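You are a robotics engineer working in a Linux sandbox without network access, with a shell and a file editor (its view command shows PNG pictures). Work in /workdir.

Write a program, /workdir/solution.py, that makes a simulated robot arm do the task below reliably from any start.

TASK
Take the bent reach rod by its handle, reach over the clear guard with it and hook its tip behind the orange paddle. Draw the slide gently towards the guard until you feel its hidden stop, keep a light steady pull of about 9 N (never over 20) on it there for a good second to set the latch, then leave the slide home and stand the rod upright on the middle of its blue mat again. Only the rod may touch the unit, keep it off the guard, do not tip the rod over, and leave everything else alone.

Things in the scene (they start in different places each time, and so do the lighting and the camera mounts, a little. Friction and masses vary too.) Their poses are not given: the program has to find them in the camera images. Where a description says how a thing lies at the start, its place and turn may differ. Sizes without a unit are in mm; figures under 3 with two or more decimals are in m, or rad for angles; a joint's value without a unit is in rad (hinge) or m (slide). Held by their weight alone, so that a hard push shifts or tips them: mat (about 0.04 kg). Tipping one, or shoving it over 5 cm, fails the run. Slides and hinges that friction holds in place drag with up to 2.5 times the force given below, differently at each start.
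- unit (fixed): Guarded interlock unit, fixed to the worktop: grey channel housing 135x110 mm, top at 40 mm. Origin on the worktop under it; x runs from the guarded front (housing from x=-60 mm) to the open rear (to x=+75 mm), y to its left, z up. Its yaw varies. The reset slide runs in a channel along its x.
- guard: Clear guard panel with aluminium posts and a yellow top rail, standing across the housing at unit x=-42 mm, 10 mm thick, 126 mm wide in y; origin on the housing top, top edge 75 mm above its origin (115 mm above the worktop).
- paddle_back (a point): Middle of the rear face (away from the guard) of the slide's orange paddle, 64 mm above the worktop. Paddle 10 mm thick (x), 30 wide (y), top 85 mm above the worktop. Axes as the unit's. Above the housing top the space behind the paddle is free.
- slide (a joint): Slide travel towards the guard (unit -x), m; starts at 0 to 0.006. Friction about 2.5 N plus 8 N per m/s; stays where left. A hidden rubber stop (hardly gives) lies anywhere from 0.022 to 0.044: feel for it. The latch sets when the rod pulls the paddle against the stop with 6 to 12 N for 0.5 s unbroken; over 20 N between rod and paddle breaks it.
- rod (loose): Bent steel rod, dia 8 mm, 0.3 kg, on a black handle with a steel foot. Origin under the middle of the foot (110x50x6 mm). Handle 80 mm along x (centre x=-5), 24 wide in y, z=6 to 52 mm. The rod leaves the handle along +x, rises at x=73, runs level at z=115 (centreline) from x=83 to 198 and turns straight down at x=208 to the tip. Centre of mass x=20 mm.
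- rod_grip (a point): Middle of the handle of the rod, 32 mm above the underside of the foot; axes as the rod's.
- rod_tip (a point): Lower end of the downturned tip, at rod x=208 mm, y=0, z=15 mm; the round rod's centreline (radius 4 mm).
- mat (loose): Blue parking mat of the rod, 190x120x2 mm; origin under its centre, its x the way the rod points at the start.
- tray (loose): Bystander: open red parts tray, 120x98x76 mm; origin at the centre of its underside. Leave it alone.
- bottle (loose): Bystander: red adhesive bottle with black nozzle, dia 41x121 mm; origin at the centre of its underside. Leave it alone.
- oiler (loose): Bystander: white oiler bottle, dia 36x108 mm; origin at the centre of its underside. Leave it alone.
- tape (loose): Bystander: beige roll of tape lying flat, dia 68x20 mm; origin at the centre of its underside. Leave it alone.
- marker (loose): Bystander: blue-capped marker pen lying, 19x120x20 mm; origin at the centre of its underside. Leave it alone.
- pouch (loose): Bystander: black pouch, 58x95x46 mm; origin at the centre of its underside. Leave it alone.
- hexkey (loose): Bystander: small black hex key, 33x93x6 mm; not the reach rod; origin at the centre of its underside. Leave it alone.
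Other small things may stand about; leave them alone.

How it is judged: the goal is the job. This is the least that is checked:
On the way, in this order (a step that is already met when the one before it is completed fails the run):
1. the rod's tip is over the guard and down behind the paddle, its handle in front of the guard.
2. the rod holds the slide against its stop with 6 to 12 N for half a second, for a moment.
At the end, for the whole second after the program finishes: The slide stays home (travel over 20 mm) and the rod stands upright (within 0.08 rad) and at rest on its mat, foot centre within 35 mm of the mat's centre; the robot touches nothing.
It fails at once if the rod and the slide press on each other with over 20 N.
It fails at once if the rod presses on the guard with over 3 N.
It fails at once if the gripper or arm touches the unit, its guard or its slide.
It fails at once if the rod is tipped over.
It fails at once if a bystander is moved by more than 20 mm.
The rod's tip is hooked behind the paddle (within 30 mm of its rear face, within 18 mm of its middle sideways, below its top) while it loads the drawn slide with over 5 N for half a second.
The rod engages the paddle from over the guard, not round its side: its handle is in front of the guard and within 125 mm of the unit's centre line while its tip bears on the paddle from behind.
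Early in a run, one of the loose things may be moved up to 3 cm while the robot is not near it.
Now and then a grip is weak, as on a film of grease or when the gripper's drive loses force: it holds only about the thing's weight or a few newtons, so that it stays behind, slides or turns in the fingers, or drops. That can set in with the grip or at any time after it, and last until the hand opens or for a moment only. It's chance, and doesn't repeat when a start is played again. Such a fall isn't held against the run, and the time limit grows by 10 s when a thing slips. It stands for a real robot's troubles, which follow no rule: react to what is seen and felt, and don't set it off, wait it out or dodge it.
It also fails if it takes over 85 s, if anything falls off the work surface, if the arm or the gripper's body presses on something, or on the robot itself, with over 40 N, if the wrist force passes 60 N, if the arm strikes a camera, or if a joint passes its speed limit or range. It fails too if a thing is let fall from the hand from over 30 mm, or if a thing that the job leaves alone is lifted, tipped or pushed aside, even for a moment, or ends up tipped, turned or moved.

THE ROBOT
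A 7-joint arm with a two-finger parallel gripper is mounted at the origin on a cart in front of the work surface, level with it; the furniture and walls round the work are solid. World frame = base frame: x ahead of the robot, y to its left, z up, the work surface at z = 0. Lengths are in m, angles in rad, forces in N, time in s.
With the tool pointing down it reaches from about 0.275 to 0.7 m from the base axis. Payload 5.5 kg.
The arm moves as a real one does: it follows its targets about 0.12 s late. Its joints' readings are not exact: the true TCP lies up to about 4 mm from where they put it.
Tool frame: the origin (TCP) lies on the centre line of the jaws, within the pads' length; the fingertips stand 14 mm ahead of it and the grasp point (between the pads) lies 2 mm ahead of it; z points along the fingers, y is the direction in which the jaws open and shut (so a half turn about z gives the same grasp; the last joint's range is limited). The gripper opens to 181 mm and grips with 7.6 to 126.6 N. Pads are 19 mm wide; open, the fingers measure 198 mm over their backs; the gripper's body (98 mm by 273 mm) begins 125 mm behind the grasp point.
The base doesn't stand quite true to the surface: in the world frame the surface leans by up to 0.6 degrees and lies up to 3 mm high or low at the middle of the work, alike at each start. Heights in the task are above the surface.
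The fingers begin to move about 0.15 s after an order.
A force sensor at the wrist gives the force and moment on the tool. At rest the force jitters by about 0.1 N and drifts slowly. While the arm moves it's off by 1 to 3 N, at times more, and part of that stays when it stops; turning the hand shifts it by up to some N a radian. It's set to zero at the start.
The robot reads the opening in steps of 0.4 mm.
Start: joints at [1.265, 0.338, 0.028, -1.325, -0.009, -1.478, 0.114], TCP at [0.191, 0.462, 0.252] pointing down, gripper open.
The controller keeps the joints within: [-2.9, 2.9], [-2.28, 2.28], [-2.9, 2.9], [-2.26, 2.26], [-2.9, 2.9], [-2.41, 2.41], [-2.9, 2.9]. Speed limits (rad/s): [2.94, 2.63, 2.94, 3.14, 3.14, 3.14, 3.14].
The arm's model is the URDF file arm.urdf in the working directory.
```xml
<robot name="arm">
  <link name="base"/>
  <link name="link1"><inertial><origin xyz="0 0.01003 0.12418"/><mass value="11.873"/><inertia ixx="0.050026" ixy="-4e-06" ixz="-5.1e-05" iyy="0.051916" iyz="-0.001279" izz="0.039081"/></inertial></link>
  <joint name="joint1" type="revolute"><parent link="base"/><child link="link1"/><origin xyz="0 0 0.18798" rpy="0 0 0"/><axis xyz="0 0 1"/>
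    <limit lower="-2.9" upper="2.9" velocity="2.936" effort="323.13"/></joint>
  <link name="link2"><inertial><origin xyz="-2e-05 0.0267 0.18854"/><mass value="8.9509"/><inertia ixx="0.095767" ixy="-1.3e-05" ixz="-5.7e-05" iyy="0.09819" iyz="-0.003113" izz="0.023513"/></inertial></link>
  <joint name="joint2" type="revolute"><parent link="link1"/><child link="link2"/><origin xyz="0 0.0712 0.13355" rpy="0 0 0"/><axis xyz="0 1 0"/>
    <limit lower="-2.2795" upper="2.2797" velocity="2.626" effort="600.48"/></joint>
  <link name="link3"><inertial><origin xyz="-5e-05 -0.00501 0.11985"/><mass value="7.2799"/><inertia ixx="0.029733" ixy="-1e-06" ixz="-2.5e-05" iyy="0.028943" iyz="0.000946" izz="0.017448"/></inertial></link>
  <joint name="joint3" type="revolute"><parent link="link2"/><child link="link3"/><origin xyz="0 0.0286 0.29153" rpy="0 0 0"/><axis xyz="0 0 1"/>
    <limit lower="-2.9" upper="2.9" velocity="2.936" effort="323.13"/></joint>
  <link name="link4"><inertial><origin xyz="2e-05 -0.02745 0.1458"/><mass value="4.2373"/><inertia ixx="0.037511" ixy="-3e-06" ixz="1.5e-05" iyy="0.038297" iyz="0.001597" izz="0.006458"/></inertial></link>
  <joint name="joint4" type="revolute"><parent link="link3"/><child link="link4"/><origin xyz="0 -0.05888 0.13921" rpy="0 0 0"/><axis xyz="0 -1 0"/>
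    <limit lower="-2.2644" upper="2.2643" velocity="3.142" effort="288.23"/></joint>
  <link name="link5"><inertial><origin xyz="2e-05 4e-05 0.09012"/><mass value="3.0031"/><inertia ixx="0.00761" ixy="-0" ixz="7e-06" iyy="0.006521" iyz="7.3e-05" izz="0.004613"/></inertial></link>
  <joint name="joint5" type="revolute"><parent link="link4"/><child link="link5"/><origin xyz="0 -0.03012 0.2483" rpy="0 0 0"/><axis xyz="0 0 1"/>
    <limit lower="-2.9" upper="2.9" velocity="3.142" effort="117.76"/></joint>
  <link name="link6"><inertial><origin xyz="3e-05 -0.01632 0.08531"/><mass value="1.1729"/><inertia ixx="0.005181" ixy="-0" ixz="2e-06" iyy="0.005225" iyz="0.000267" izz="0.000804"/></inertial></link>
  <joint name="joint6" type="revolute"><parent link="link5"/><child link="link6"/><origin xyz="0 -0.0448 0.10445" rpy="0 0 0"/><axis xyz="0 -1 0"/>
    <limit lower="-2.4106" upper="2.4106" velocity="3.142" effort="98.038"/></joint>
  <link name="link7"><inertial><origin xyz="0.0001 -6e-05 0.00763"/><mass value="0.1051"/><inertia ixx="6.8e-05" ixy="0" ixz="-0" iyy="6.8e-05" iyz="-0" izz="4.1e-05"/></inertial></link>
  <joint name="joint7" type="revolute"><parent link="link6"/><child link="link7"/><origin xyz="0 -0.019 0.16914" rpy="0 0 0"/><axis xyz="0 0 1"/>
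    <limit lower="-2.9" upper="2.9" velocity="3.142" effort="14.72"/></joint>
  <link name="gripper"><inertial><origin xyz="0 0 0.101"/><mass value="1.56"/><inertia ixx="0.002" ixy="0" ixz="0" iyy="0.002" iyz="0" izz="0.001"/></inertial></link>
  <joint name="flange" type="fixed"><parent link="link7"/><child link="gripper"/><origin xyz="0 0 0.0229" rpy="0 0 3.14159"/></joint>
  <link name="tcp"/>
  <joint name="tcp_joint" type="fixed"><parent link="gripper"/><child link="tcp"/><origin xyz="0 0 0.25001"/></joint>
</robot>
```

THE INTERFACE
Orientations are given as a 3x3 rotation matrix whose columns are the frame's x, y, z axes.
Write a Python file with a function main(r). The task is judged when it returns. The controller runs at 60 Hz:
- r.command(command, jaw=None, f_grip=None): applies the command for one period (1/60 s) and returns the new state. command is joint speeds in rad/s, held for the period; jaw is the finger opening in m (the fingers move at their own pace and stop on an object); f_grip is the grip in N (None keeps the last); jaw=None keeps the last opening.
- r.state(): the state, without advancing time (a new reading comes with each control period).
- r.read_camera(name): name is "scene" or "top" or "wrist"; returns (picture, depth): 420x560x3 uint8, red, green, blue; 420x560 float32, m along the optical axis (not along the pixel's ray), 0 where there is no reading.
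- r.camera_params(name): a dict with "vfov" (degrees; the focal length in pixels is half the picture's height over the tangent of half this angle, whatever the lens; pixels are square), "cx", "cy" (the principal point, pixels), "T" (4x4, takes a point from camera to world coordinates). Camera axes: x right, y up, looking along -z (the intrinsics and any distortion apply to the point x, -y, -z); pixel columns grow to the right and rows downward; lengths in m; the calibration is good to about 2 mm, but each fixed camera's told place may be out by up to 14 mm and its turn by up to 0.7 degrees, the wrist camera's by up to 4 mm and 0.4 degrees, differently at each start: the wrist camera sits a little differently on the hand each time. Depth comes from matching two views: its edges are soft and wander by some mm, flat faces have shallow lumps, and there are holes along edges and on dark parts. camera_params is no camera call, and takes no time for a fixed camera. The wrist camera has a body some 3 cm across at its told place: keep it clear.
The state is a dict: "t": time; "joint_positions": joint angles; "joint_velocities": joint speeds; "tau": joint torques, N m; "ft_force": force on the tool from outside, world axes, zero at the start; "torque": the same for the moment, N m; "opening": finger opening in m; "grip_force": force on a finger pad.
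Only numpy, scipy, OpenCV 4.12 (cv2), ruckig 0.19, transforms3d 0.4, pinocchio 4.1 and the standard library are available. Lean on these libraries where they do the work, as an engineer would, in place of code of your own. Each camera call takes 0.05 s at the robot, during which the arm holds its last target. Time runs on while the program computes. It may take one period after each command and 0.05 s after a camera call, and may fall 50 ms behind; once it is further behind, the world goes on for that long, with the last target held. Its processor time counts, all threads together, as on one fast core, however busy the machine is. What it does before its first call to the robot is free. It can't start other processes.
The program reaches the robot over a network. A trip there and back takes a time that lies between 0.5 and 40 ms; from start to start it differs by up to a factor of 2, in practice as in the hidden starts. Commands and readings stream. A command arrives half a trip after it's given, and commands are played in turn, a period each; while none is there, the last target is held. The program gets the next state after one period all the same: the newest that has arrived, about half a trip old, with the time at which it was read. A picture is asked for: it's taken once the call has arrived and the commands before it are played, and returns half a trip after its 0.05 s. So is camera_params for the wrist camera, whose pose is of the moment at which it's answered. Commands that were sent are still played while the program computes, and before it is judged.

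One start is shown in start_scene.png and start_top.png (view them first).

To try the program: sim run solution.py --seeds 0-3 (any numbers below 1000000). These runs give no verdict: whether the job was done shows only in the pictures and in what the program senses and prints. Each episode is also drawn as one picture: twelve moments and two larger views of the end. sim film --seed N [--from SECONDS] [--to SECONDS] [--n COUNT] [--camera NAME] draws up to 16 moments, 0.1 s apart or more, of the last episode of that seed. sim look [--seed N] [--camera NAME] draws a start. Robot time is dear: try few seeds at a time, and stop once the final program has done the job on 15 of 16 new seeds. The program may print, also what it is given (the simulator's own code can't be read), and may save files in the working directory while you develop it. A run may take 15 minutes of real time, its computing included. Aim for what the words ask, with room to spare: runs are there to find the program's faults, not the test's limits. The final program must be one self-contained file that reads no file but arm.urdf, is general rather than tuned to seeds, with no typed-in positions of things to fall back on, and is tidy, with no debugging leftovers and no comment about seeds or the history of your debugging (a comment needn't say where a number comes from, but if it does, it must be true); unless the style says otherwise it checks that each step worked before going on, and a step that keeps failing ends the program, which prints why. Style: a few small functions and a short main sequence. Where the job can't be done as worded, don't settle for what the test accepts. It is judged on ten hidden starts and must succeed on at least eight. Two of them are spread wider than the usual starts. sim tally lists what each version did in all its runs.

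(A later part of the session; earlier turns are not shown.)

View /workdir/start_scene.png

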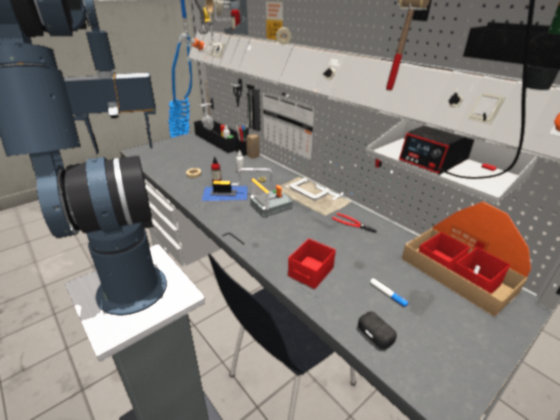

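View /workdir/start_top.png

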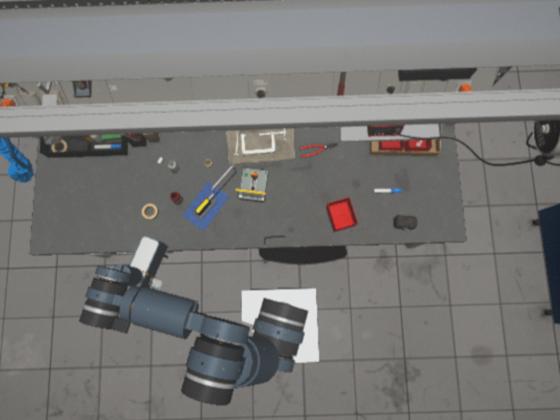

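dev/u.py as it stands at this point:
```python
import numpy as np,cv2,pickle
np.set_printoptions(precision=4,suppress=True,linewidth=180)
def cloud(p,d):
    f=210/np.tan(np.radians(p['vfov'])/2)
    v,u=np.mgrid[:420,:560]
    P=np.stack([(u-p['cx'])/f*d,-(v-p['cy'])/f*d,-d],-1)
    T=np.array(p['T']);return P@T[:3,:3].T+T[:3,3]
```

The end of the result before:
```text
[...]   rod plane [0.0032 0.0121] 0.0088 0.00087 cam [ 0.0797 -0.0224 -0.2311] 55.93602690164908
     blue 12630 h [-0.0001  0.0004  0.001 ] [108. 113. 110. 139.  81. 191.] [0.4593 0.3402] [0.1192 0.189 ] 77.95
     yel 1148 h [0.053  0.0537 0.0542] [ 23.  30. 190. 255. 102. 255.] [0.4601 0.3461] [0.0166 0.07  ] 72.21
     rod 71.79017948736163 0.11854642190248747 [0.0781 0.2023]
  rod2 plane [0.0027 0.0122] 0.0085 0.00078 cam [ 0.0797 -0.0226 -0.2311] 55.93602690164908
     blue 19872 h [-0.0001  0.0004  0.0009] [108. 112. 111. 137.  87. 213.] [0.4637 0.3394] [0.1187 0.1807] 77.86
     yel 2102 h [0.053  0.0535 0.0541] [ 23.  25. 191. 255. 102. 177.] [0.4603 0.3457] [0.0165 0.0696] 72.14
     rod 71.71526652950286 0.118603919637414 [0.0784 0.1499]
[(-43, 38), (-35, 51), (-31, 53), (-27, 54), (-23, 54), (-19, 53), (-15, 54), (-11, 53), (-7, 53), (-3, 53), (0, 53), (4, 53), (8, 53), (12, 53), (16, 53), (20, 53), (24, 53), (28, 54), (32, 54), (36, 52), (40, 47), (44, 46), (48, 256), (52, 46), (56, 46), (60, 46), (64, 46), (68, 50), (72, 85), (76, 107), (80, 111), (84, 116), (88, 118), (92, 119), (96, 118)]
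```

```bash
cd /workdir; cat > solution.py <<'E'
"""Reset a guarded interlock with the bent reach rod, then park the rod on its mat."""
from collections import namedtuple

import cv2
import numpy as np
import pinocchio as pin
from numpy.linalg import inv, norm
from ruckig import InputParameter, Ruckig, Trajectory
from scipy.optimize import least_squares
from scipy.spatial.transform import Rotation

DT = 1 / 60

# Colours, as OpenCV HSV ranges. WARM takes in both yellow and orange.
BLUE = (98, 70, 30), (125, 255, 255)
WARM = (7, 135, 60), (38, 255, 255)

# The rod, in its own frame. The strip is the yellow inlay on top of the handle.
ROD_LINE = np.array([[.040, 0, .042], [.063, 0, .042], [.073, 0, .052], [.073, 0, .105],
                     [.083, 0, .115], [.198, 0, .115], [.208, 0, .105], [.208, 0, .015]])
ROD_TIP = ROD_LINE[-1]
ROD_RADIUS = .004
STRIP_CENTRE = np.array([-.005, 0, .0535])
STRIP_SIZE = .070, .0165
GRIP_POINT = np.array([.017, 0, .029])

# Length, width and height above the worktop of the other faces that are looked for.
MAT = .190, .120, .002
RAIL = .126, .010, .115
PADDLE = .030, .010, .085

VIEW_HEIGHT = .19
CARRY_HEIGHT = .125
HOOK_HEIGHT = .060
HOOK_GAP = .010
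JAW_OPEN = .075
GRIP = 60
PULL = 9


class Failure(Exception):
    """A step did not work."""


def pose(position, yaw=0., pitch=0., roll=0.):
    T = np.eye(4)
    T[:3, :3] = Rotation.from_euler("ZYX", [yaw, pitch, roll]).as_matrix()
    T[:3, 3] = position
    return T


def apply(T, points):
    return points @ T[:3, :3].T + T[:3, 3]


def heading(vector):
    return np.arctan2(vector[1], vector[0])


def at_height(T, z):
    return pose([0, 0, z - T[2, 3]]) @ T


GRASP = pose(GRIP_POINT, roll=np.pi)


class Arm:
    def __init__(self, robot):
        self.model = pin.buildModelFromUrdf("arm.urdf")
        self.data = self.model.createData()
        self.frame = self.model.getFrameId("tcp")
        self.robot = robot
        self.state = robot.state()
        self.q = np.array(self.state["joint_positions"])
        self.jaw, self.grip = None, GRIP

    def tcp(self, q=None):
        pin.framesForwardKinematics(self.model, self.data, self.q if q is None else q)
        return self.data.oMf[self.frame].homogeneous.copy()

    def step(self, goal):
        now = self.tcp()
        error = np.r_[goal[:3, 3] - now[:3, 3], pin.log3(goal[:3, :3] @ now[:3, :3].T)]
        J = pin.computeFrameJacobian(self.model, self.data, self.q, self.frame, pin.LOCAL_WORLD_ALIGNED)
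        J[:, 2] = 0
        dq = J.T @ np.linalg.solve(J @ J.T + 1e-5 * np.eye(6), error)
        dq /= max(1, np.max(abs(dq) / (.7 * DT * self.model.velocityLimit)))
        self.q = self.q + dq
        self.state = self.robot.command(dq / DT, jaw=self.jaw, f_grip=self.grip)

    def move(self, goal, speed=.3, accel=.7, until=lambda: False):
        start = self.tcp()
        shift, turn = goal[:3, 3] - start[:3, 3], pin.log3(goal[:3, :3] @ start[:3, :3].T)
        length = max(norm(shift), .25 * norm(turn), 1e-6)
        limits, profile = InputParameter(1), Trajectory(1)
        limits.target_position = [length]
        limits.max_velocity, limits.max_acceleration, limits.max_jerk = [speed], [accel], [5 * accel]
        Ruckig(1).calculate(limits, profile)
        for t in np.arange(DT, profile.duration + DT, DT):
            share = profile.at_time(t)[0][0] / length
            self.step(pin.SE3(pin.exp3(share * turn) @ start[:3, :3], start[:3, 3] + share * shift).homogeneous)
            if until():
                return True
        return False

    def rest(self, seconds=.3):
        here, forces = self.tcp(), []
        for _ in range(round(seconds / DT)):
            self.step(here)
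            forces.append(self.state["ft_force"])
        return np.mean(forces[-6:], axis=0)


Face = namedtuple("Face", "centre axis size")


class View:
    def __init__(self, arm, camera="wrist"):
        params = arm.robot.camera_params(camera)
        picture, depth = arm.robot.read_camera(camera)
        T = np.array(params["T"])
        focal = len(depth) / 2 / np.tan(np.radians(params["vfov"]) / 2)
        row, col = np.indices(depth.shape)
        rays = np.dstack([(col - params["cx"]) / focal, (params["cy"] - row) / focal, -np.ones(depth.shape)])
        self.eye, self.rays = T[:3, 3], rays @ T[:3, :3].T
        self.points = self.eye + self.rays * depth[..., None]
        self.valid = depth > 0
        self.hsv = cv2.cvtColor(picture, cv2.COLOR_RGB2HSV)

    def blobs(self, colour, bridge=1):
        mask = cv2.inRange(self.hsv, *colour)
        count, labels, stats, _ = cv2.connectedComponentsWithStats(cv2.dilate(mask, np.ones((bridge, bridge))))
        seen = self.valid & (mask > 0)
        labels, points, rays = labels[seen], self.points[seen], self.rays[seen]
        return [(points[labels == i], rays[labels == i]) for i in np.flatnonzero(np.bincount(labels) >= 25)]

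    def face(self, name, colour, shape, tolerance, bridge=1):
        faces = []
        for points, rays in self.blobs(colour, bridge):
            z = np.percentile(points[:, 2], 70)
            flat = self.eye + rays * (z - self.eye[2]) / rays[:, 2:]
            centre, (a, b), angle = cv2.minAreaRect(flat[:, :2].astype(np.float32))
            angle = np.radians(angle + 90 * (b > a))
            if .25 < norm(centre) < .85:
                faces.append(Face(np.r_[centre, z], np.array([np.cos(angle), np.sin(angle), 0]), np.array([max(a, b), min(a, b), z])))
        best = min(faces, key=lambda f: norm(f.size - shape), default=None)
        if best is None or norm(best.size - shape) > tolerance:
            raise Failure(f"cannot see the {name}")
        print(name, best)
        return best


def line_distance(points):
    a, d = ROD_LINE[:-1], np.diff(ROD_LINE, axis=0)
    offset = points[:, None] - a
    along = np.clip((offset * d).sum(2) / (d * d).sum(1), 0, 1)
    return norm(offset - along[..., None] * d, axis=2).min(1)


def find_rod(view):
    cloud = view.points[::3, ::2][view.valid[::3, ::2]]
    guesses = []
    for points, rays in view.blobs(WARM):
        centre = np.median(points, axis=0)
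        points = points[norm(points - centre, axis=1) < .07]
        for _ in range(2):
            x, _, z = np.linalg.svd(points - points.mean(0), full_matrices=False)[2]
            off = abs((points - points.mean(0)) @ z)
            points = points[off <= np.percentile(off, 90)]
        z = z * np.sign(z[2])
        strip = view.eye + rays * ((points.mean(0) - view.eye) @ z / (rays @ z))[:, None]
        length, width = np.sqrt(12) * np.std(strip @ np.c_[x, np.cross(z, x)], axis=0)
        if not (.02 < length < .085 and abs(width - STRIP_SIZE[1]) < .004):
            continue
        near = cloud[norm(cloud - centre, axis=1) < .23]
        for x in (x, -x):
            R = np.c_[x, np.cross(z, x), z]
            T = pin.SE3(R, strip.mean(0) + x * (length - STRIP_SIZE[0]) / 2 - R @ STRIP_CENTRE).homogeneous
            local = apply(inv(T), near)
            local = local[(abs(local[:, 1]) < .015) & (local[:, 2] > .1)]
            guesses.append((T, apply(inv(T), strip), local[line_distance(local) < .015]))
    T, strip, bar = max(guesses, key=lambda g: len(g[2]), default=(None, None, []))
    if len(bar) < 20:
        return None
    front = strip[strip[:, 0] > np.percentile(strip[:, 0], 98)].mean(0)
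    strip, bar = strip[::len(strip) // 60 + 1], bar[::len(bar) // 60 + 1]

    def misfit(twist):
        M = pin.exp6(twist).homogeneous
        s = apply(M, strip) - STRIP_CENTRE
        b = apply(M, bar)
        return np.r_[s[:, 2], .3 * s[:, 1], line_distance(b) - ROD_RADIUS, .5 * b[:, 1],
                     apply(M, front)[0] - STRIP_CENTRE[0] - STRIP_SIZE[0] / 2]
    fit = least_squares(misfit, np.zeros(6), loss="soft_l1", f_scale=.002, max_nfev=8)
    return T @ pin.exp6(-fit.x).homogeneous


def look_at(arm, position, yaw, ahead=0.):
    arm.move(at_height(pose(position, yaw) @ pose([ahead, 0, 0], roll=np.pi), VIEW_HEIGHT), .45, 1.2)
    arm.rest()
    return View(arm)


def outward(axis, position):
    return heading(axis * np.sign(axis @ position))


def show(n, T):
    print(n, (T[:3, 3] * 1e3).round(1), Rotation.from_matrix(T[:3, :3]).as_euler("ZYX", degrees=True).round(2))


def main(r):
    np.set_printoptions(precision=4, suppress=True, linewidth=200)
    arm = Arm(r)
    top = View(arm, "top")
    mat, rail = top.face("mat", BLUE, MAT, .06, 3), top.face("guard", WARM, RAIL, .06)
    view = look_at(arm, rail.centre, outward(np.cross(rail.axis, [0, 0, 1]), rail.centre))
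    rail, paddle = view.face("guard", WARM, RAIL, .025), view.face("paddle", WARM, PADDLE, .025)
    yaw = outward(np.cross(rail.axis, [0, 0, 1]), paddle.centre - rail.centre)
    hook = pose(paddle.centre, yaw) @ pose([PADDLE[1] / 2 + ROD_RADIUS + HOOK_GAP, 0, HOOK_HEIGHT - PADDLE[2]] - ROD_TIP)
    view = look_at(arm, mat.centre, outward(mat.axis, mat.centre), .02)
    mat = view.face("mat", BLUE, MAT, .03, 15)
    rod = find_rod(view)
    show("rod", rod)
    arm.jaw = JAW_OPEN
    arm.move(rod @ pose([0, 0, .06]) @ GRASP)
    arm.rest()
    rod = find_rod(View(arm))
    show("rod", rod)
    arm.move(rod @ GRASP)
    print(arm.rest())

    def held(n):
        f = arm.rest()
        H = inv(arm.tcp()) @ find_rod(View(arm))
        show(f"{arm.state['t']} {n} {f} {arm.state['torque']} {arm.state['opening']:.4f} {arm.state['grip_force']:.1f}", GRASP @ H)
        return H
    held("open")
    arm.jaw = 0
    arm.rest(.6)
    held("closed")
    arm.move(pose([0, 0, .012]) @ arm.tcp())
    held("lift")
    arm.move(at_height(rod, CARRY_HEIGHT) @ GRASP)
    H = held("up")
    arm.move(at_height(hook, CARRY_HEIGHT) @ inv(H))
    H = held("over")
    arm.move(hook @ inv(H), .1)
    held("down")
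    zero, start, x = arm.rest(), arm.tcp(), hook[:3, 0]
    s = 0
    while s < .06 and (arm.state["ft_force"] - zero) @ x < 8:
        s += DT * .004
        arm.step(pose(-s * x) @ start)
    print("stop", s, arm.state["t"])
    for i in range(180):
        s += DT * .0002 * (9 - (arm.state["ft_force"] - zero) @ x)
        arm.step(pose(-s * x) @ start)
    held("pulled")
    arm.move(pose(.008 * x) @ arm.tcp(), .01)
    held("slack")
    arm.move(at_height(arm.tcp(), CARRY_HEIGHT + .03), .1)
    H = held("up")
    park = pose(mat.centre, heading(rod[:3, 0]))
    arm.move(at_height(park, CARRY_HEIGHT) @ inv(H))
    arm.move(pose([0, 0, .01]) @ park @ inv(H))
    held("above")
    zero = arm.rest()
    arm.move(pose([0, 0, -.008]) @ park @ inv(H), .008, until=lambda: arm.state["ft_force"][2] - zero[2] > 2.5)
    held("touch")
    show("at", inv(park) @ arm.tcp() @ H)
    arm.jaw = JAW_OPEN
    arm.rest(.6)
    arm.move(at_height(arm.tcp(), VIEW_HEIGHT))
    arm.rest()
    show("parked", inv(park) @ find_rod(View(arm)))
E
cat > dev/rec.py <<'E'

_main = main
def main(r):
    import pickle, traceback
    log = dict(s=[], c=[], pics=[])
    class R:
        p = {}
        def state(self): return r.state()
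        def command(self, c, jaw=None, f_grip=None):
            s = r.command(c, jaw=jaw, f_grip=f_grip); log['s'].append(s); log['c'].append(np.array(c)); return s
        def camera_params(self, n):
            self.p[n] = r.camera_params(n); return self.p[n]
        def read_camera(self, n):
            o = r.read_camera(n); log['pics'].append((n, r.state(), self.p.get(n), *o)); return o
    try: _main(R())
    except Exception: print(traceback.format_exc())
    name = 'dev/log_%d.pkl' % (R.p['top']['cx'] * 1000)
    print(name); pickle.dump(log, open(name, 'wb'))
E
cat solution.py dev/rec.py > dev/t.py; sim run dev/t.py --seeds 1-2
```

```text
seed 1: ran (40.29 s, 0.07 s of it while the program computed)
  peaks (forces smoothed over 0.04 s; joint_speed as a share of its limit): {'wrist_N': 22.01, 'joint_speed': 0.33}
  printed:
    mat Face(centre=array([ 0.4409, -0.2095,  0.0057]), axis=array([-0.9745,  0.2245,  0.    ]), size=array([0.1896, 0.1184, 0.0057]))
    guard Face(centre=array([0.56  , 0.1032, 0.101 ]), axis=array([-0.1901,  0.9818,  0.    ]), size=array([0.1242, 0.0158, 0.101 ]))
    guard Face(centre=array([0.565 , 0.0841, 0.1207]), axis=array([-0.2066,  0.9784,  0.    ]), size=array([0.1245, 0.0102, 0.1207]))
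    paddle Face(centre=array([0.6459, 0.1024, 0.091 ]), axis=array([-0.1898,  0.9818,  0.    ]), size=array([0.0311, 0.0095, 0.091 ]))
    mat Face(centre=array([ 0.4543, -0.2267,  0.0061]), axis=array([-0.9766,  0.2152,  0.    ]), size=array([0.1883, 0.1189, 0.0061]))
    rod [ 448.2 -235.3    4.9] [-9.91  0.01  0.06]
    rod [ 449.3 -235.8    4.7] [-9.53 -0.12  0.77]
    [-1.6893  0.1933  0.071 ]
    6.6917 open [-1.6501  0.1693  0.073 ] [-0.017   0.0164 -0.0126] 0.0751 0.0 [-0.3  1.  -0.1] [-0.41  0.06  0.13]
    7.675 closed [-1.6303 -0.173   1.7057] [-0.1791  0.0158 -0.0174] 0.0236 60.0 [-0.1  3.5 -0. ] [-0.09 -0.    0.62]
    8.55 lift [-1.5927  0.2134 -3.0541] [-0.0113  0.0589 -0.0016] 0.0236 60.0 [-0.6  2.7  0.7] [0.09 0.06 0.3 ]
    9.95 up [-1.5245  0.126  -2.9945] [-0.017   0.0385 -0.0157] 0.0236 60.0 [-0.8  3.9  0.2] [0.56 0.1  1.3 ]
    11.9917 over [-1.0915 -0.3013 -2.9478] [ 0.0453  0.0587 -0.0009] 0.0236 60.0 [-0.6  2.6  0.5] [-0.37  0.09 -0.41]
    13.4583 down [-1.06   -0.0621 -2.8666] [-0.024   0.029  -0.0032] 0.0236 60.0 [-0.6  3.2 -0.1] [0.56 0.09 0.95]
    stop 0.04593333333333308 25.3333
    28.6333 pulled [ 8.0104  3.0146 -4.6186] [ 0.7569 -2.0975  0.2156] 0.0236 59.9 [0.5 1.1 1. ] [0.6  0.6  0.12]
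    29.9417 slack [-1.0816 -0.2176 -2.8994] [-0.0239  0.0326 -0.    ] 0.0236 60.0 [-0.3  3.4  0.3] [0.29 0.14 0.59]
    31.425 up [-1.098  -0.1818 -2.9962] [-0.017   0.0504  0.0015] 0.0236 60.0 [-0.3  3.7  0.7] [-0.18  0.14  0.27]
    34.4333 above [-1.4962  0.0215 -2.8243] [ 0.0274  0.0454 -0.0079] 0.0236 60.0 [-0.3  5.7  0.5] [1.42 0.13 2.65]
    36.65 touch [-5.0046  5.5033 20.7394] [2.1002 0.9615 0.0271] 0.0236 60.0 [0.1 4.5 1.3] [0.35 0.1  1.82]
    at [-0.   0.  -1.9] [0. 0. 0.]
    parked [-0.2 -0.1 -1.2] [0.48 0.04 1.14]
    dev/log_278367.pkl
seed 2: ran (38.53 s, 0.06 s of it while the program computed)
  peaks (forces smoothed over 0.04 s; joint_speed as a share of its limit): {'wrist_N': 18.65, 'joint_speed': 0.53}
  printed:
    mat Face(centre=array([0.5018, 0.2544, 0.0187]), axis=array([-0.7498,  0.6617,  0.    ]), size=array([0.1903, 0.1213, 0.0187]))
    guard Face(centre=array([0.5958, 0.0078, 0.1113]), axis=array([0.1843, 0.9829, 0.    ]), size=array([0.124 , 0.0122, 0.1113]))
    guard Face(centre=array([0.5764, 0.0069, 0.1177]), axis=array([0.1713, 0.9852, 0.    ]), size=array([0.1253, 0.0103, 0.1177]))
    paddle Face(centre=array([ 0.6601, -0.0077,  0.0879]), axis=array([0.1852, 0.9827, 0.    ]), size=array([0.0301, 0.0107, 0.0879]))
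    mat Face(centre=array([0.4828, 0.2539, 0.0062]), axis=array([-0.7551,  0.6556,  0.    ]), size=array([0.1896, 0.1199, 0.0062]))
    rod [484.7 248.    5.5] [-43.14   0.11   0.26]
    rod [484.9 246.3   5.7] [-43.27   0.14  -1.14]
    [-0.6139 -0.3057  0.0685]
    6.775 open [-0.6441 -0.2867  0.0357] [ 0.0117 -0.0297  0.0049] 0.0751 0.0 [-0.5  2.   0.2] [ 0.47 -0.05  1.48]
    7.775 closed [-0.6662  0.5247  0.9461] [ 0.257  -0.133  -0.0123] 0.0236 59.3 [-0.7  1.5  0.4] [1.13 0.02 2.36]
    8.6583 lift [-0.5777 -0.3643 -3.2399] [ 0.0585 -0.0086 -0.0148] 0.0236 59.3 [-0.4  0.5  0.7] [ 0.65 -0.02  1.66]
    10.075 up [-0.7423 -0.1044 -3.1105] [ 0.0747 -0.0208  0.0114] 0.0236 59.3 [-1.4  0.9  0.1] [1.34 0.19 2.55]
    11.825 over [-0.3708 -0.1468 -2.8564] [ 0.1237  0.0309 -0.0004] 0.0236 59.3 [-1.1  2.1  0.6] [1.25 0.04 2.13]
    13.35 down [-0.5448 -0.321  -2.8993] [ 0.1078  0.0147 -0.0135] 0.0236 59.3 [-0.3 -0.1 -0.2] [1.53 0.14 2.41]
    stop 0.04099999999999978 24.0
    27.3 pulled [ 9.6171 -1.8136 -4.5661] [-0.2158 -2.4262  0.197 ] 0.0236 59.3 [0.2 1.3 0.5] [2.1  0.11 3.24]
    28.6167 slack [-0.5263 -0.3261 -2.9204] [ 0.0954  0.0318 -0.0151] 0.0236 59.3 [-1.4  1.5  0.2] [1.8  0.21 3.23]
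    30.15 up [-0.6219 -0.3532 -3.1089] [0.107  0.0199 0.0043] 0.0236 59.3 [-1.   1.9  0.6] [2.76 0.08 4.3 ]
    32.9333 above [-0.9049 -0.0647 -2.9661] [ 0.1546 -0.1132 -0.0147] 0.0236 59.3 [-1.3  0.9  0.2] [0.69 0.12 1.67]
    34.8917 touch [-4.5997 -1.7929 18.039 ] [-0.1183  1.2599  0.1261] 0.0240 59.5 [-1.4  0.2  1.1] [0.71 0.59 1.62]
    at [-0.  -0.   0.4] [ 0.  0. -0.]
    parked [-0.8 -0.7 -0.7] [-3.11  0.28  0.43]
    dev/log_278367.pkl
seed 1 drawn, picture: /workdir/pics/film_6_1.png
seed 2 drawn, picture: /workdir/pics/film_6_2.png
2 run
```

View /workdir/pics/film_6_2.png

```bash
cd /workdir; cat > dev/b.py <<'E'
import sys,glob;sys.path[:0]=['dev','.']
from u import *
import pinocchio as pin
L=pickle.load(open(sys.argv[1],'rb'))
m=pin.buildModelFromUrdf('arm.urdf');d=m.createData()
def fk(q): pin.framesForwardKinematics(m,d,q);return d.oMf[m.getFrameId('tcp')].translation.copy()
qc=np.mean([s['joint_positions'] for s in L['s'][:5]],0)+np.cumsum(L['c'],0)/60
np.set_printoptions(precision=2)
for a in sys.argv[2:]:
    t0,t1,n=map(float,a.split(','));n=int(n);print()
    for i,s in enumerate(L['s']):
        if t0<=s['t']<=t1 and i%n==0: print(f"{s['t']:.2f}",fk(qc[i])*1e3,np.mean([fk(x['joint_positions']) for x in L['s'][i-n//2:i+n//2+1]],0)*1e3,s['ft_force'],s['torque'],round(s['opening']*1e3,1),round(s['grip_force'],1))
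ims=[cv2.putText(p[3][:340,100:500,::-1].copy(),'%.1f'%p[1]['t'],(5,20),0,.7,(255,255,255),2) for p in L['pics'] if p[0]=='wrist'][:16]
ims+=[ims[0]*0]*(-len(ims)%4)
cv2.imwrite('/tmp/m.png',np.vstack([np.hstack(ims[i:i+4]) for i in range(0,len(ims),4)]))
E
python3 dev/b.py dev/log_278367.pkl 13.3,23.4,20 23.4,25,3 25,28.6,15 34.3,35.2,2
```

View /tmp/m.png

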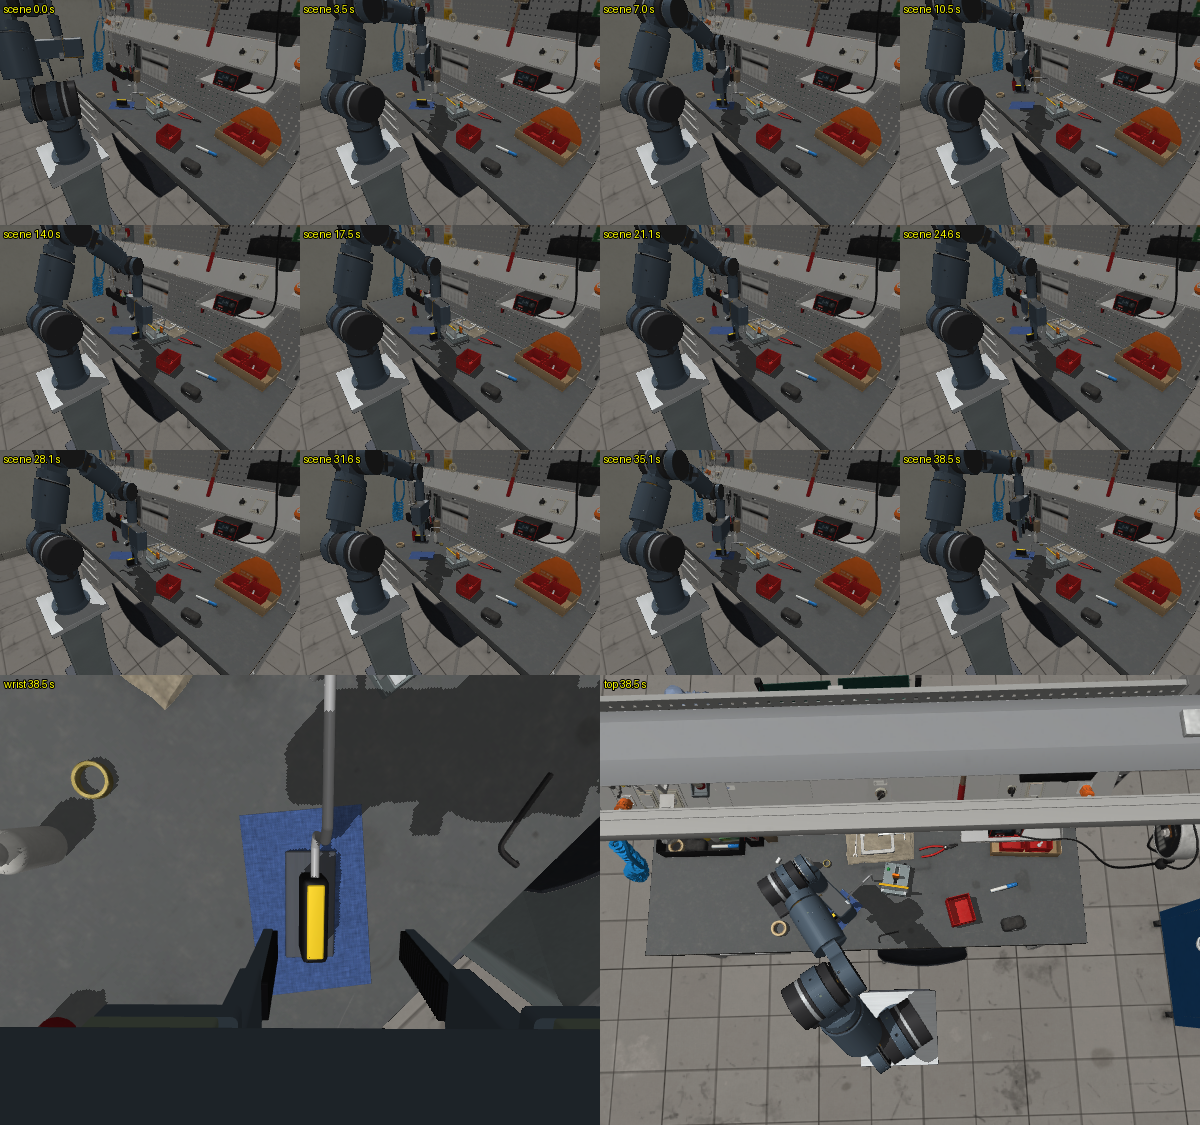

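```text

13.67 [491.3   20.18  76.3 ] [491.57  19.56  76.25] [-0.5  -0.34 -2.87] [ 0.11  0.01 -0.01] 23.6 59.3
14.00 [490.32  20.35  76.3 ] [490.9   19.45  75.91] [-1.19 -0.54 -3.12] [ 0.1   0.08 -0.02] 23.6 59.3
14.33 [489.    20.58  76.3 ] [489.87  19.28  76.48] [-0.38 -0.02 -2.93] [ 0.1   0.02 -0.01] 23.6 59.3
14.67 [487.69  20.81  76.3 ] [488.71  19.17  76.75] [-0.21  0.07 -2.78] [ 0.11  0.03 -0.01] 23.6 59.3
15.00 [486.38  21.04  76.3 ] [487.39  20.09  76.78] [-0.46 -0.15 -3.01] [ 0.11  0.02 -0.01] 23.6 59.3
15.33 [485.06  21.26  76.3 ] [486.06  20.59  76.78] [-0.58 -0.07 -2.89] [0.1  0.03 0.  ] 23.6 59.3
15.67 [483.75  21.49  76.3 ] [484.75  20.8   76.79] [-0.28 -0.02 -2.79] [ 0.1   0.02 -0.01] 23.6 59.3
16.00 [482.44  21.72  76.3 ] [483.45  21.07  76.79] [-0.55 -0.2  -2.92] [ 0.12  0.01 -0.01] 23.6 59.3
16.33 [481.12  21.95  76.3 ] [482.19  21.84  76.72] [-0.32 -0.19 -2.83] [ 0.11  0.02 -0.01] 23.6 59.3
16.67 [479.81  22.18  76.3 ] [481.17  22.16  76.77] [ 2.36 -0.82 -3.47] [-0.05 -0.65  0.02] 23.6 59.3
17.00 [478.5   22.41  76.3 ] [479.69  22.58  76.73] [ 3.04 -1.56 -3.04] [-0.18 -0.9  -0.04] 23.6 59.2
17.33 [477.18  22.64  76.3 ] [478.23  22.78  76.69] [ 2.83 -1.25 -2.91] [-0.2  -0.92 -0.04] 23.6 59.2
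17.67 [475.87  22.86  76.3 ] [476.87  23.    76.67] [ 2.84 -1.42 -2.95] [-0.2  -0.92 -0.04] 23.6 59.2
18.00 [474.55  23.09  76.3 ] [475.56  23.21  76.67] [ 2.91 -1.38 -2.85] [-0.19 -0.94 -0.03] 23.6 59.2
18.33 [473.24  23.32  76.3 ] [474.26  23.43  76.68] [ 2.98 -1.18 -2.79] [-0.18 -0.93 -0.04] 23.6 59.2
18.67 [471.93  23.55  76.3 ] [472.92  23.63  76.67] [ 3.02 -1.15 -2.83] [-0.16 -0.92 -0.03] 23.6 59.2
19.00 [470.61  23.78  76.3 ] [471.63  23.86  76.68] [ 2.92 -1.03 -3.01] [-0.14 -0.91 -0.02] 23.6 59.2
19.33 [469.3   24.01  76.3 ] [470.32  24.08  76.68] [ 2.94 -1.04 -2.93] [-0.14 -0.91 -0.02] 23.6 59.2
19.67 [467.99  24.23  76.3 ] [469.01  24.29  76.68] [ 2.96 -1.1  -2.9 ] [-0.12 -0.9  -0.01] 23.6 59.2
20.00 [466.67  24.46  76.3 ] [467.7   24.5   76.68] [ 2.97 -1.06 -3.05] [-0.11 -0.89 -0.01] 23.6 59.3
20.33 [465.36  24.69  76.3 ] [466.34  24.86  76.65] [ 2.9  -1.32 -2.87] [-0.19 -0.93 -0.06] 23.6 59.2
20.67 [464.05  24.92  76.3 ] [465.    25.17  76.65] [ 2.97 -1.4  -2.86] [-0.21 -0.94 -0.06] 23.6 59.2
21.00 [462.73  25.15  76.3 ] [463.68  25.4   76.64] [ 2.92 -1.39 -2.74] [-0.23 -0.94 -0.07] 23.6 59.2
21.33 [461.42  25.38  76.3 ] [462.36  25.62  76.64] [ 2.82 -1.24 -2.66] [-0.22 -0.93 -0.07] 23.6 59.2
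21.67 [460.1   25.61  76.3 ] [461.06  25.84  76.64] [ 2.73 -1.33 -2.6 ] [-0.2  -0.92 -0.05] 23.6 59.2
22.00 [458.79  25.83  76.3 ] [459.75  25.89  76.66] [ 3.16 -1.19 -3.01] [-0.09 -0.9   0.02] 23.6 59.3
22.33 [457.48  26.06  76.3 ] [458.42  25.89  76.68] [ 3.24 -0.31 -3.19] [ 0.11 -0.87  0.15] 23.6 59.3
22.67 [456.16  26.29  76.3 ] [457.11  26.07  76.7 ] [ 3.07 -0.38 -3.34] [ 0.12 -0.87  0.15] 23.6 59.3
23.00 [454.85  26.52  76.3 ] [455.79  26.29  76.7 ] [ 2.93 -0.43 -3.21] [ 0.14 -0.87  0.17] 23.6 59.3
23.33 [453.54  26.75  76.3 ] [454.49  26.49  76.7 ] [ 3.11 -0.29 -3.14] [ 0.11 -0.88  0.15] 23.6 59.3

23.40 [453.27  26.79  76.3 ] [454.22  26.53  76.7 ] [ 3.06 -0.15 -3.2 ] [ 0.11 -0.87  0.15] 23.6 59.3
23.45 [453.08  26.83  76.3 ] [454.03  26.56  76.71] [ 3.03 -0.38 -3.09] [ 0.1  -0.87  0.16] 23.6 59.3
23.50 [452.88  26.86  76.3 ] [453.82  26.6   76.71] [ 2.89 -0.41 -3.03] [ 0.1  -0.88  0.16] 23.6 59.3
23.55 [452.68  26.9   76.3 ] [453.63  26.63  76.7 ] [ 3.02 -0.42 -3.23] [ 0.1  -0.86  0.15] 23.6 59.3
23.60 [452.49  26.93  76.3 ] [453.45  26.68  76.71] [ 2.97 -0.37 -3.07] [ 0.11 -0.87  0.16] 23.6 59.3
23.65 [452.29  26.96  76.3 ] [453.23  26.69  76.7 ] [ 3.15 -0.25 -3.17] [ 0.11 -0.88  0.17] 23.6 59.3
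23.70 [452.09  27.    76.3 ] [453.06  26.72  76.7 ] [ 3.04 -0.35 -3.06] [ 0.11 -0.87  0.15] 23.6 59.3
23.75 [451.89  27.03  76.3 ] [452.87  26.75  76.72] [ 3.17 -0.3  -3.11] [ 0.11 -0.89  0.16] 23.6 59.3
23.80 [451.7   27.07  76.3 ] [452.79  26.81  76.72] [ 4.44 -0.66 -3.21] [ 0.04 -1.22  0.15] 23.6 59.3
23.85 [451.5  27.1  76.3] [452.78  26.88  76.75] [ 5.26 -1.03 -3.43] [-0.   -1.45  0.17] 23.6 59.3
23.90 [451.3   27.14  76.3 ] [452.76  26.95  76.79] [ 5.98 -1.07 -3.57] [-0.05 -1.63  0.17] 23.6 59.3
23.95 [451.11  27.17  76.3 ] [452.74  27.    76.84] [ 6.84 -1.25 -3.69] [-0.1  -1.84  0.18] 23.6 59.3
24.00 [450.91  27.2   76.3 ] [452.69  27.06  76.87] [ 7.71 -1.46 -3.97] [-0.14 -2.02  0.18] 23.6 59.3
24.05 [450.91  27.21  76.3 ] [452.66  27.11  76.9 ] [ 8.62 -1.67 -4.13] [-0.2  -2.23  0.18] 23.6 59.3
24.10 [450.91  27.2   76.3 ] [452.65  27.16  76.95] [ 9.36 -1.82 -4.4 ] [-0.22 -2.4   0.18] 23.6 59.3
24.15 [450.92  27.2   76.3 ] [452.65  27.21  77.  ] [ 9.65 -1.77 -4.44] [-0.24 -2.44  0.18] 23.6 59.3
24.20 [450.93  27.2   76.3 ] [452.65  27.2   77.04] [ 9.59 -1.86 -4.43] [-0.23 -2.43  0.19] 23.6 59.3
24.25 [450.95  27.2   76.3 ] [452.65  27.22  77.04] [ 9.7  -1.8  -4.63] [-0.22 -2.42  0.18] 23.6 59.3
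24.30 [450.96  27.2   76.3 ] [452.63  27.22  77.02] [ 9.63 -1.72 -4.53] [-0.22 -2.42  0.18] 23.6 59.3
24.35 [450.97  27.19  76.3 ] [452.65  27.22  77.03] [ 9.59 -1.87 -4.48] [-0.23 -2.43  0.2 ] 23.6 59.3
24.40 [450.99  27.19  76.3 ] [452.67  27.21  77.04] [ 9.62 -1.84 -4.58] [-0.23 -2.42  0.18] 23.6 59.3
24.45 [451.    27.19  76.3 ] [452.65  27.21  77.03] [ 9.66 -1.82 -4.52] [-0.23 -2.43  0.19] 23.6 59.3
24.50 [451.01  27.19  76.3 ] [452.63  27.21  77.03] [ 9.65 -1.84 -4.58] [-0.22 -2.42  0.19] 23.6 59.3
24.55 [451.02  27.18  76.3 ] [452.65  27.22  77.03] [ 9.71 -1.74 -4.59] [-0.22 -2.42  0.2 ] 23.6 59.3
24.60 [451.04  27.18  76.3 ] [452.65  27.23  77.03] [ 9.6  -1.81 -4.52] [-0.23 -2.41  0.2 ] 23.6 59.3
24.65 [451.05  27.18  76.3 ] [452.65  27.22  77.04] [ 9.62 -1.84 -4.56] [-0.23 -2.42  0.17] 23.6 59.3
24.70 [451.06  27.18  76.3 ] [452.68  27.22  77.04] [ 9.76 -1.73 -4.61] [-0.22 -2.43  0.2 ] 23.6 59.3
24.75 [451.07  27.18  76.3 ] [452.64  27.22  77.03] [ 9.58 -1.79 -4.56] [-0.22 -2.42  0.19] 23.6 59.3
24.80 [451.09  27.17  76.3 ] [452.65  27.21  77.03] [ 9.68 -1.72 -4.57] [-0.23 -2.41  0.19] 23.6 59.3
24.85 [451.1   27.17  76.3 ] [452.65  27.21  77.03] [ 9.57 -1.82 -4.59] [-0.22 -2.42  0.19] 23.6 59.3
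24.90 [451.11  27.17  76.3 ] [452.64  27.22  77.03] [ 9.59 -1.76 -4.55] [-0.23 -2.42  0.2 ] 23.6 59.3
24.95 [451.12  27.17  76.3 ] [452.65  27.22  77.04] [ 9.72 -1.71 -4.46] [-0.23 -2.42  0.2 ] 23.6 59.3
25.00 [451.14  27.17  76.3 ] [452.62  27.21  77.02] [ 9.6  -1.64 -4.53] [-0.22 -2.43  0.19] 23.6 59.3

25.00 [451.14  27.17  76.3 ] [452.64  27.21  77.03] [ 9.6  -1.64 -4.53] [-0.22 -2.43  0.19] 23.6 59.3
25.25 [451.2   27.15  76.3 ] [452.65  27.21  77.03] [ 9.57 -1.79 -4.63] [-0.23 -2.41  0.19] 23.6 59.3
25.50 [451.26  27.14  76.3 ] [452.66  27.21  77.04] [ 9.58 -1.8  -4.57] [-0.24 -2.42  0.18] 23.6 59.3
25.75 [451.32  27.13  76.3 ] [452.66  27.22  77.04] [ 9.5  -1.81 -4.51] [-0.23 -2.42  0.19] 23.6 59.3
26.00 [451.39  27.12  76.3 ] [452.65  27.21  77.03] [ 9.65 -1.77 -4.61] [-0.23 -2.42  0.19] 23.6 59.3
26.25 [451.45  27.11  76.3 ] [452.65  27.21  77.03] [ 9.62 -1.81 -4.57] [-0.23 -2.42  0.18] 23.6 59.3
26.50 [451.51  27.1   76.3 ] [452.65  27.21  77.03] [ 9.64 -1.77 -4.66] [-0.22 -2.42  0.2 ] 23.6 59.3
26.75 [451.58  27.09  76.3 ] [452.65  27.21  77.04] [ 9.66 -1.86 -4.51] [-0.22 -2.42  0.19] 23.6 59.3
27.00 [451.64  27.08  76.3 ] [452.65  27.21  77.03] [ 9.6  -1.86 -4.67] [-0.22 -2.42  0.19] 23.6 59.3
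27.25 [451.64  27.08  76.3 ] [452.65  27.21  77.03] [ 9.67 -1.84 -4.5 ] [-0.22 -2.43  0.19] 23.6 59.3
27.60 [453.08  26.83  76.3 ] [452.65  27.21  77.03] [ 9.62 -1.84 -4.57] [-0.22 -2.42  0.2 ] 23.6 59.3
27.85 [455.55  26.4   76.3 ] [452.82  27.26  77.09] [ 8.37 -1.93 -4.84] [-0.2  -2.15  0.18] 23.6 59.3
28.10 [458.01  25.97  76.3 ] [455.59  27.49  77.08] [-0.39 -0.07 -2.65] [ 0.11 -0.01 -0.01] 23.6 59.3
28.35 [459.52  25.71  76.3 ] [458.89  26.21  76.47] [-0.48 -0.46 -2.72] [0.08 0.01 0.01] 23.6 59.3
28.60 [459.52  25.71  76.3 ] [459.76  25.62  76.56] [-0.56 -0.31 -2.92] [0.11 0.01 0.  ] 23.6 59.3

34.31 [495.46 241.13  37.34] [495.83 241.59  38.81] [-0.58 -0.12 -2.91] [ 0.17 -0.1  -0.01] 23.6 59.3
34.34 [495.46 241.13  37.08] [495.83 241.58  38.56] [-0.72 -0.13 -2.78] [ 0.17 -0.11 -0.  ] 23.6 59.3
34.38 [495.46 241.13  36.81] [495.82 241.59  38.3 ] [-0.77 -0.16 -2.73] [ 0.17 -0.11  0.  ] 23.6 59.3
34.41 [495.46 241.13  36.54] [495.84 241.59  38.04] [-0.78  0.01 -2.83] [ 0.17 -0.1  -0.01] 23.6 59.3
34.44 [495.46 241.13  36.28] [495.83 241.58  37.76] [-0.76 -0.08 -2.92] [ 0.17 -0.1  -0.01] 23.6 59.3
34.48 [495.46 241.13  36.01] [495.83 241.59  37.49] [-0.64 -0.23 -2.98] [ 0.17 -0.09  0.  ] 23.6 59.3
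34.51 [495.46 241.13  35.74] [495.84 241.6   37.23] [-0.64 -0.01 -2.93] [ 0.15 -0.1   0.  ] 23.6 59.3
34.54 [495.46 241.13  35.48] [495.84 241.58  36.97] [-0.76  0.01 -2.96] [ 0.17 -0.11  0.  ] 23.6 59.3
34.58 [495.46 241.13  35.21] [495.83 241.56  36.69] [-0.86 -0.34 -0.93] [ 0.11 -0.01  0.02] 23.6 59.3
34.61 [495.46 241.13  35.08] [495.85 241.5   36.47] [-1.19 -1.06  3.51] [0.08 0.17 0.05] 23.6 59.3
34.64 [495.46 241.13  35.08] [495.87 241.44  36.33] [-2.57 -1.2  11.02] [0.08 0.62 0.09] 24.0 59.4
34.67 [495.46 241.13  35.08] [495.9  241.43  36.26] [-3.6  -1.37 15.46] [0.05 0.94 0.12] 24.0 59.5
34.71 [495.46 241.13  35.08] [495.91 241.43  36.25] [-4.21 -1.51 16.55] [-0.01  1.1   0.11] 24.0 59.5
34.74 [495.46 241.13  35.08] [495.91 241.41  36.23] [-4.56 -1.55 16.87] [-0.04  1.18  0.13] 24.0 59.5
34.77 [495.46 241.13  35.08] [495.91 241.41  36.22] [-4.51 -1.7  17.52] [-0.07  1.22  0.12] 24.0 59.5
34.81 [495.46 241.13  35.08] [495.89 241.41  36.2 ] [-4.53 -1.84 17.91] [-0.1   1.25  0.12] 24.0 59.5
34.84 [495.46 241.13  35.08] [495.89 241.43  36.2 ] [-4.64 -1.8  18.08] [-0.09  1.25  0.13] 24.0 59.5
34.88 [495.46 241.13  35.08] [495.9  241.42  36.21] [-4.71 -1.78 18.21] [-0.11  1.27  0.12] 24.0 59.5
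35.01 [495.46 241.13  35.08] [495.91 241.42  36.21] [-4.74 -1.78 18.1 ] [-0.11  1.28  0.12] 24.0 59.5
35.04 [495.46 241.13  35.08] [495.92 241.43  36.22] [-4.64 -1.78 18.19] [-0.11  1.27  0.13] 24.0 59.5
35.08 [495.46 241.13  35.08] [495.91 241.41  36.22] [-4.64 -1.92 18.19] [-0.1   1.27  0.13] 24.0 59.5
35.11 [495.46 241.13  35.08] [495.91 241.4   36.21] [-4.65 -1.78 18.11] [-0.1   1.27  0.12] 24.0 59.5
35.14 [495.46 241.13  35.08] [495.92 241.43  36.22] [-4.72 -1.83 18.17] [-0.1   1.27  0.13] 24.0 59.5
35.17 [495.46 241.13  35.08] [495.95 241.47  36.17] [-1.63 -1.52  8.08] [-0.09  0.35  0.15] 24.0 19.4
```

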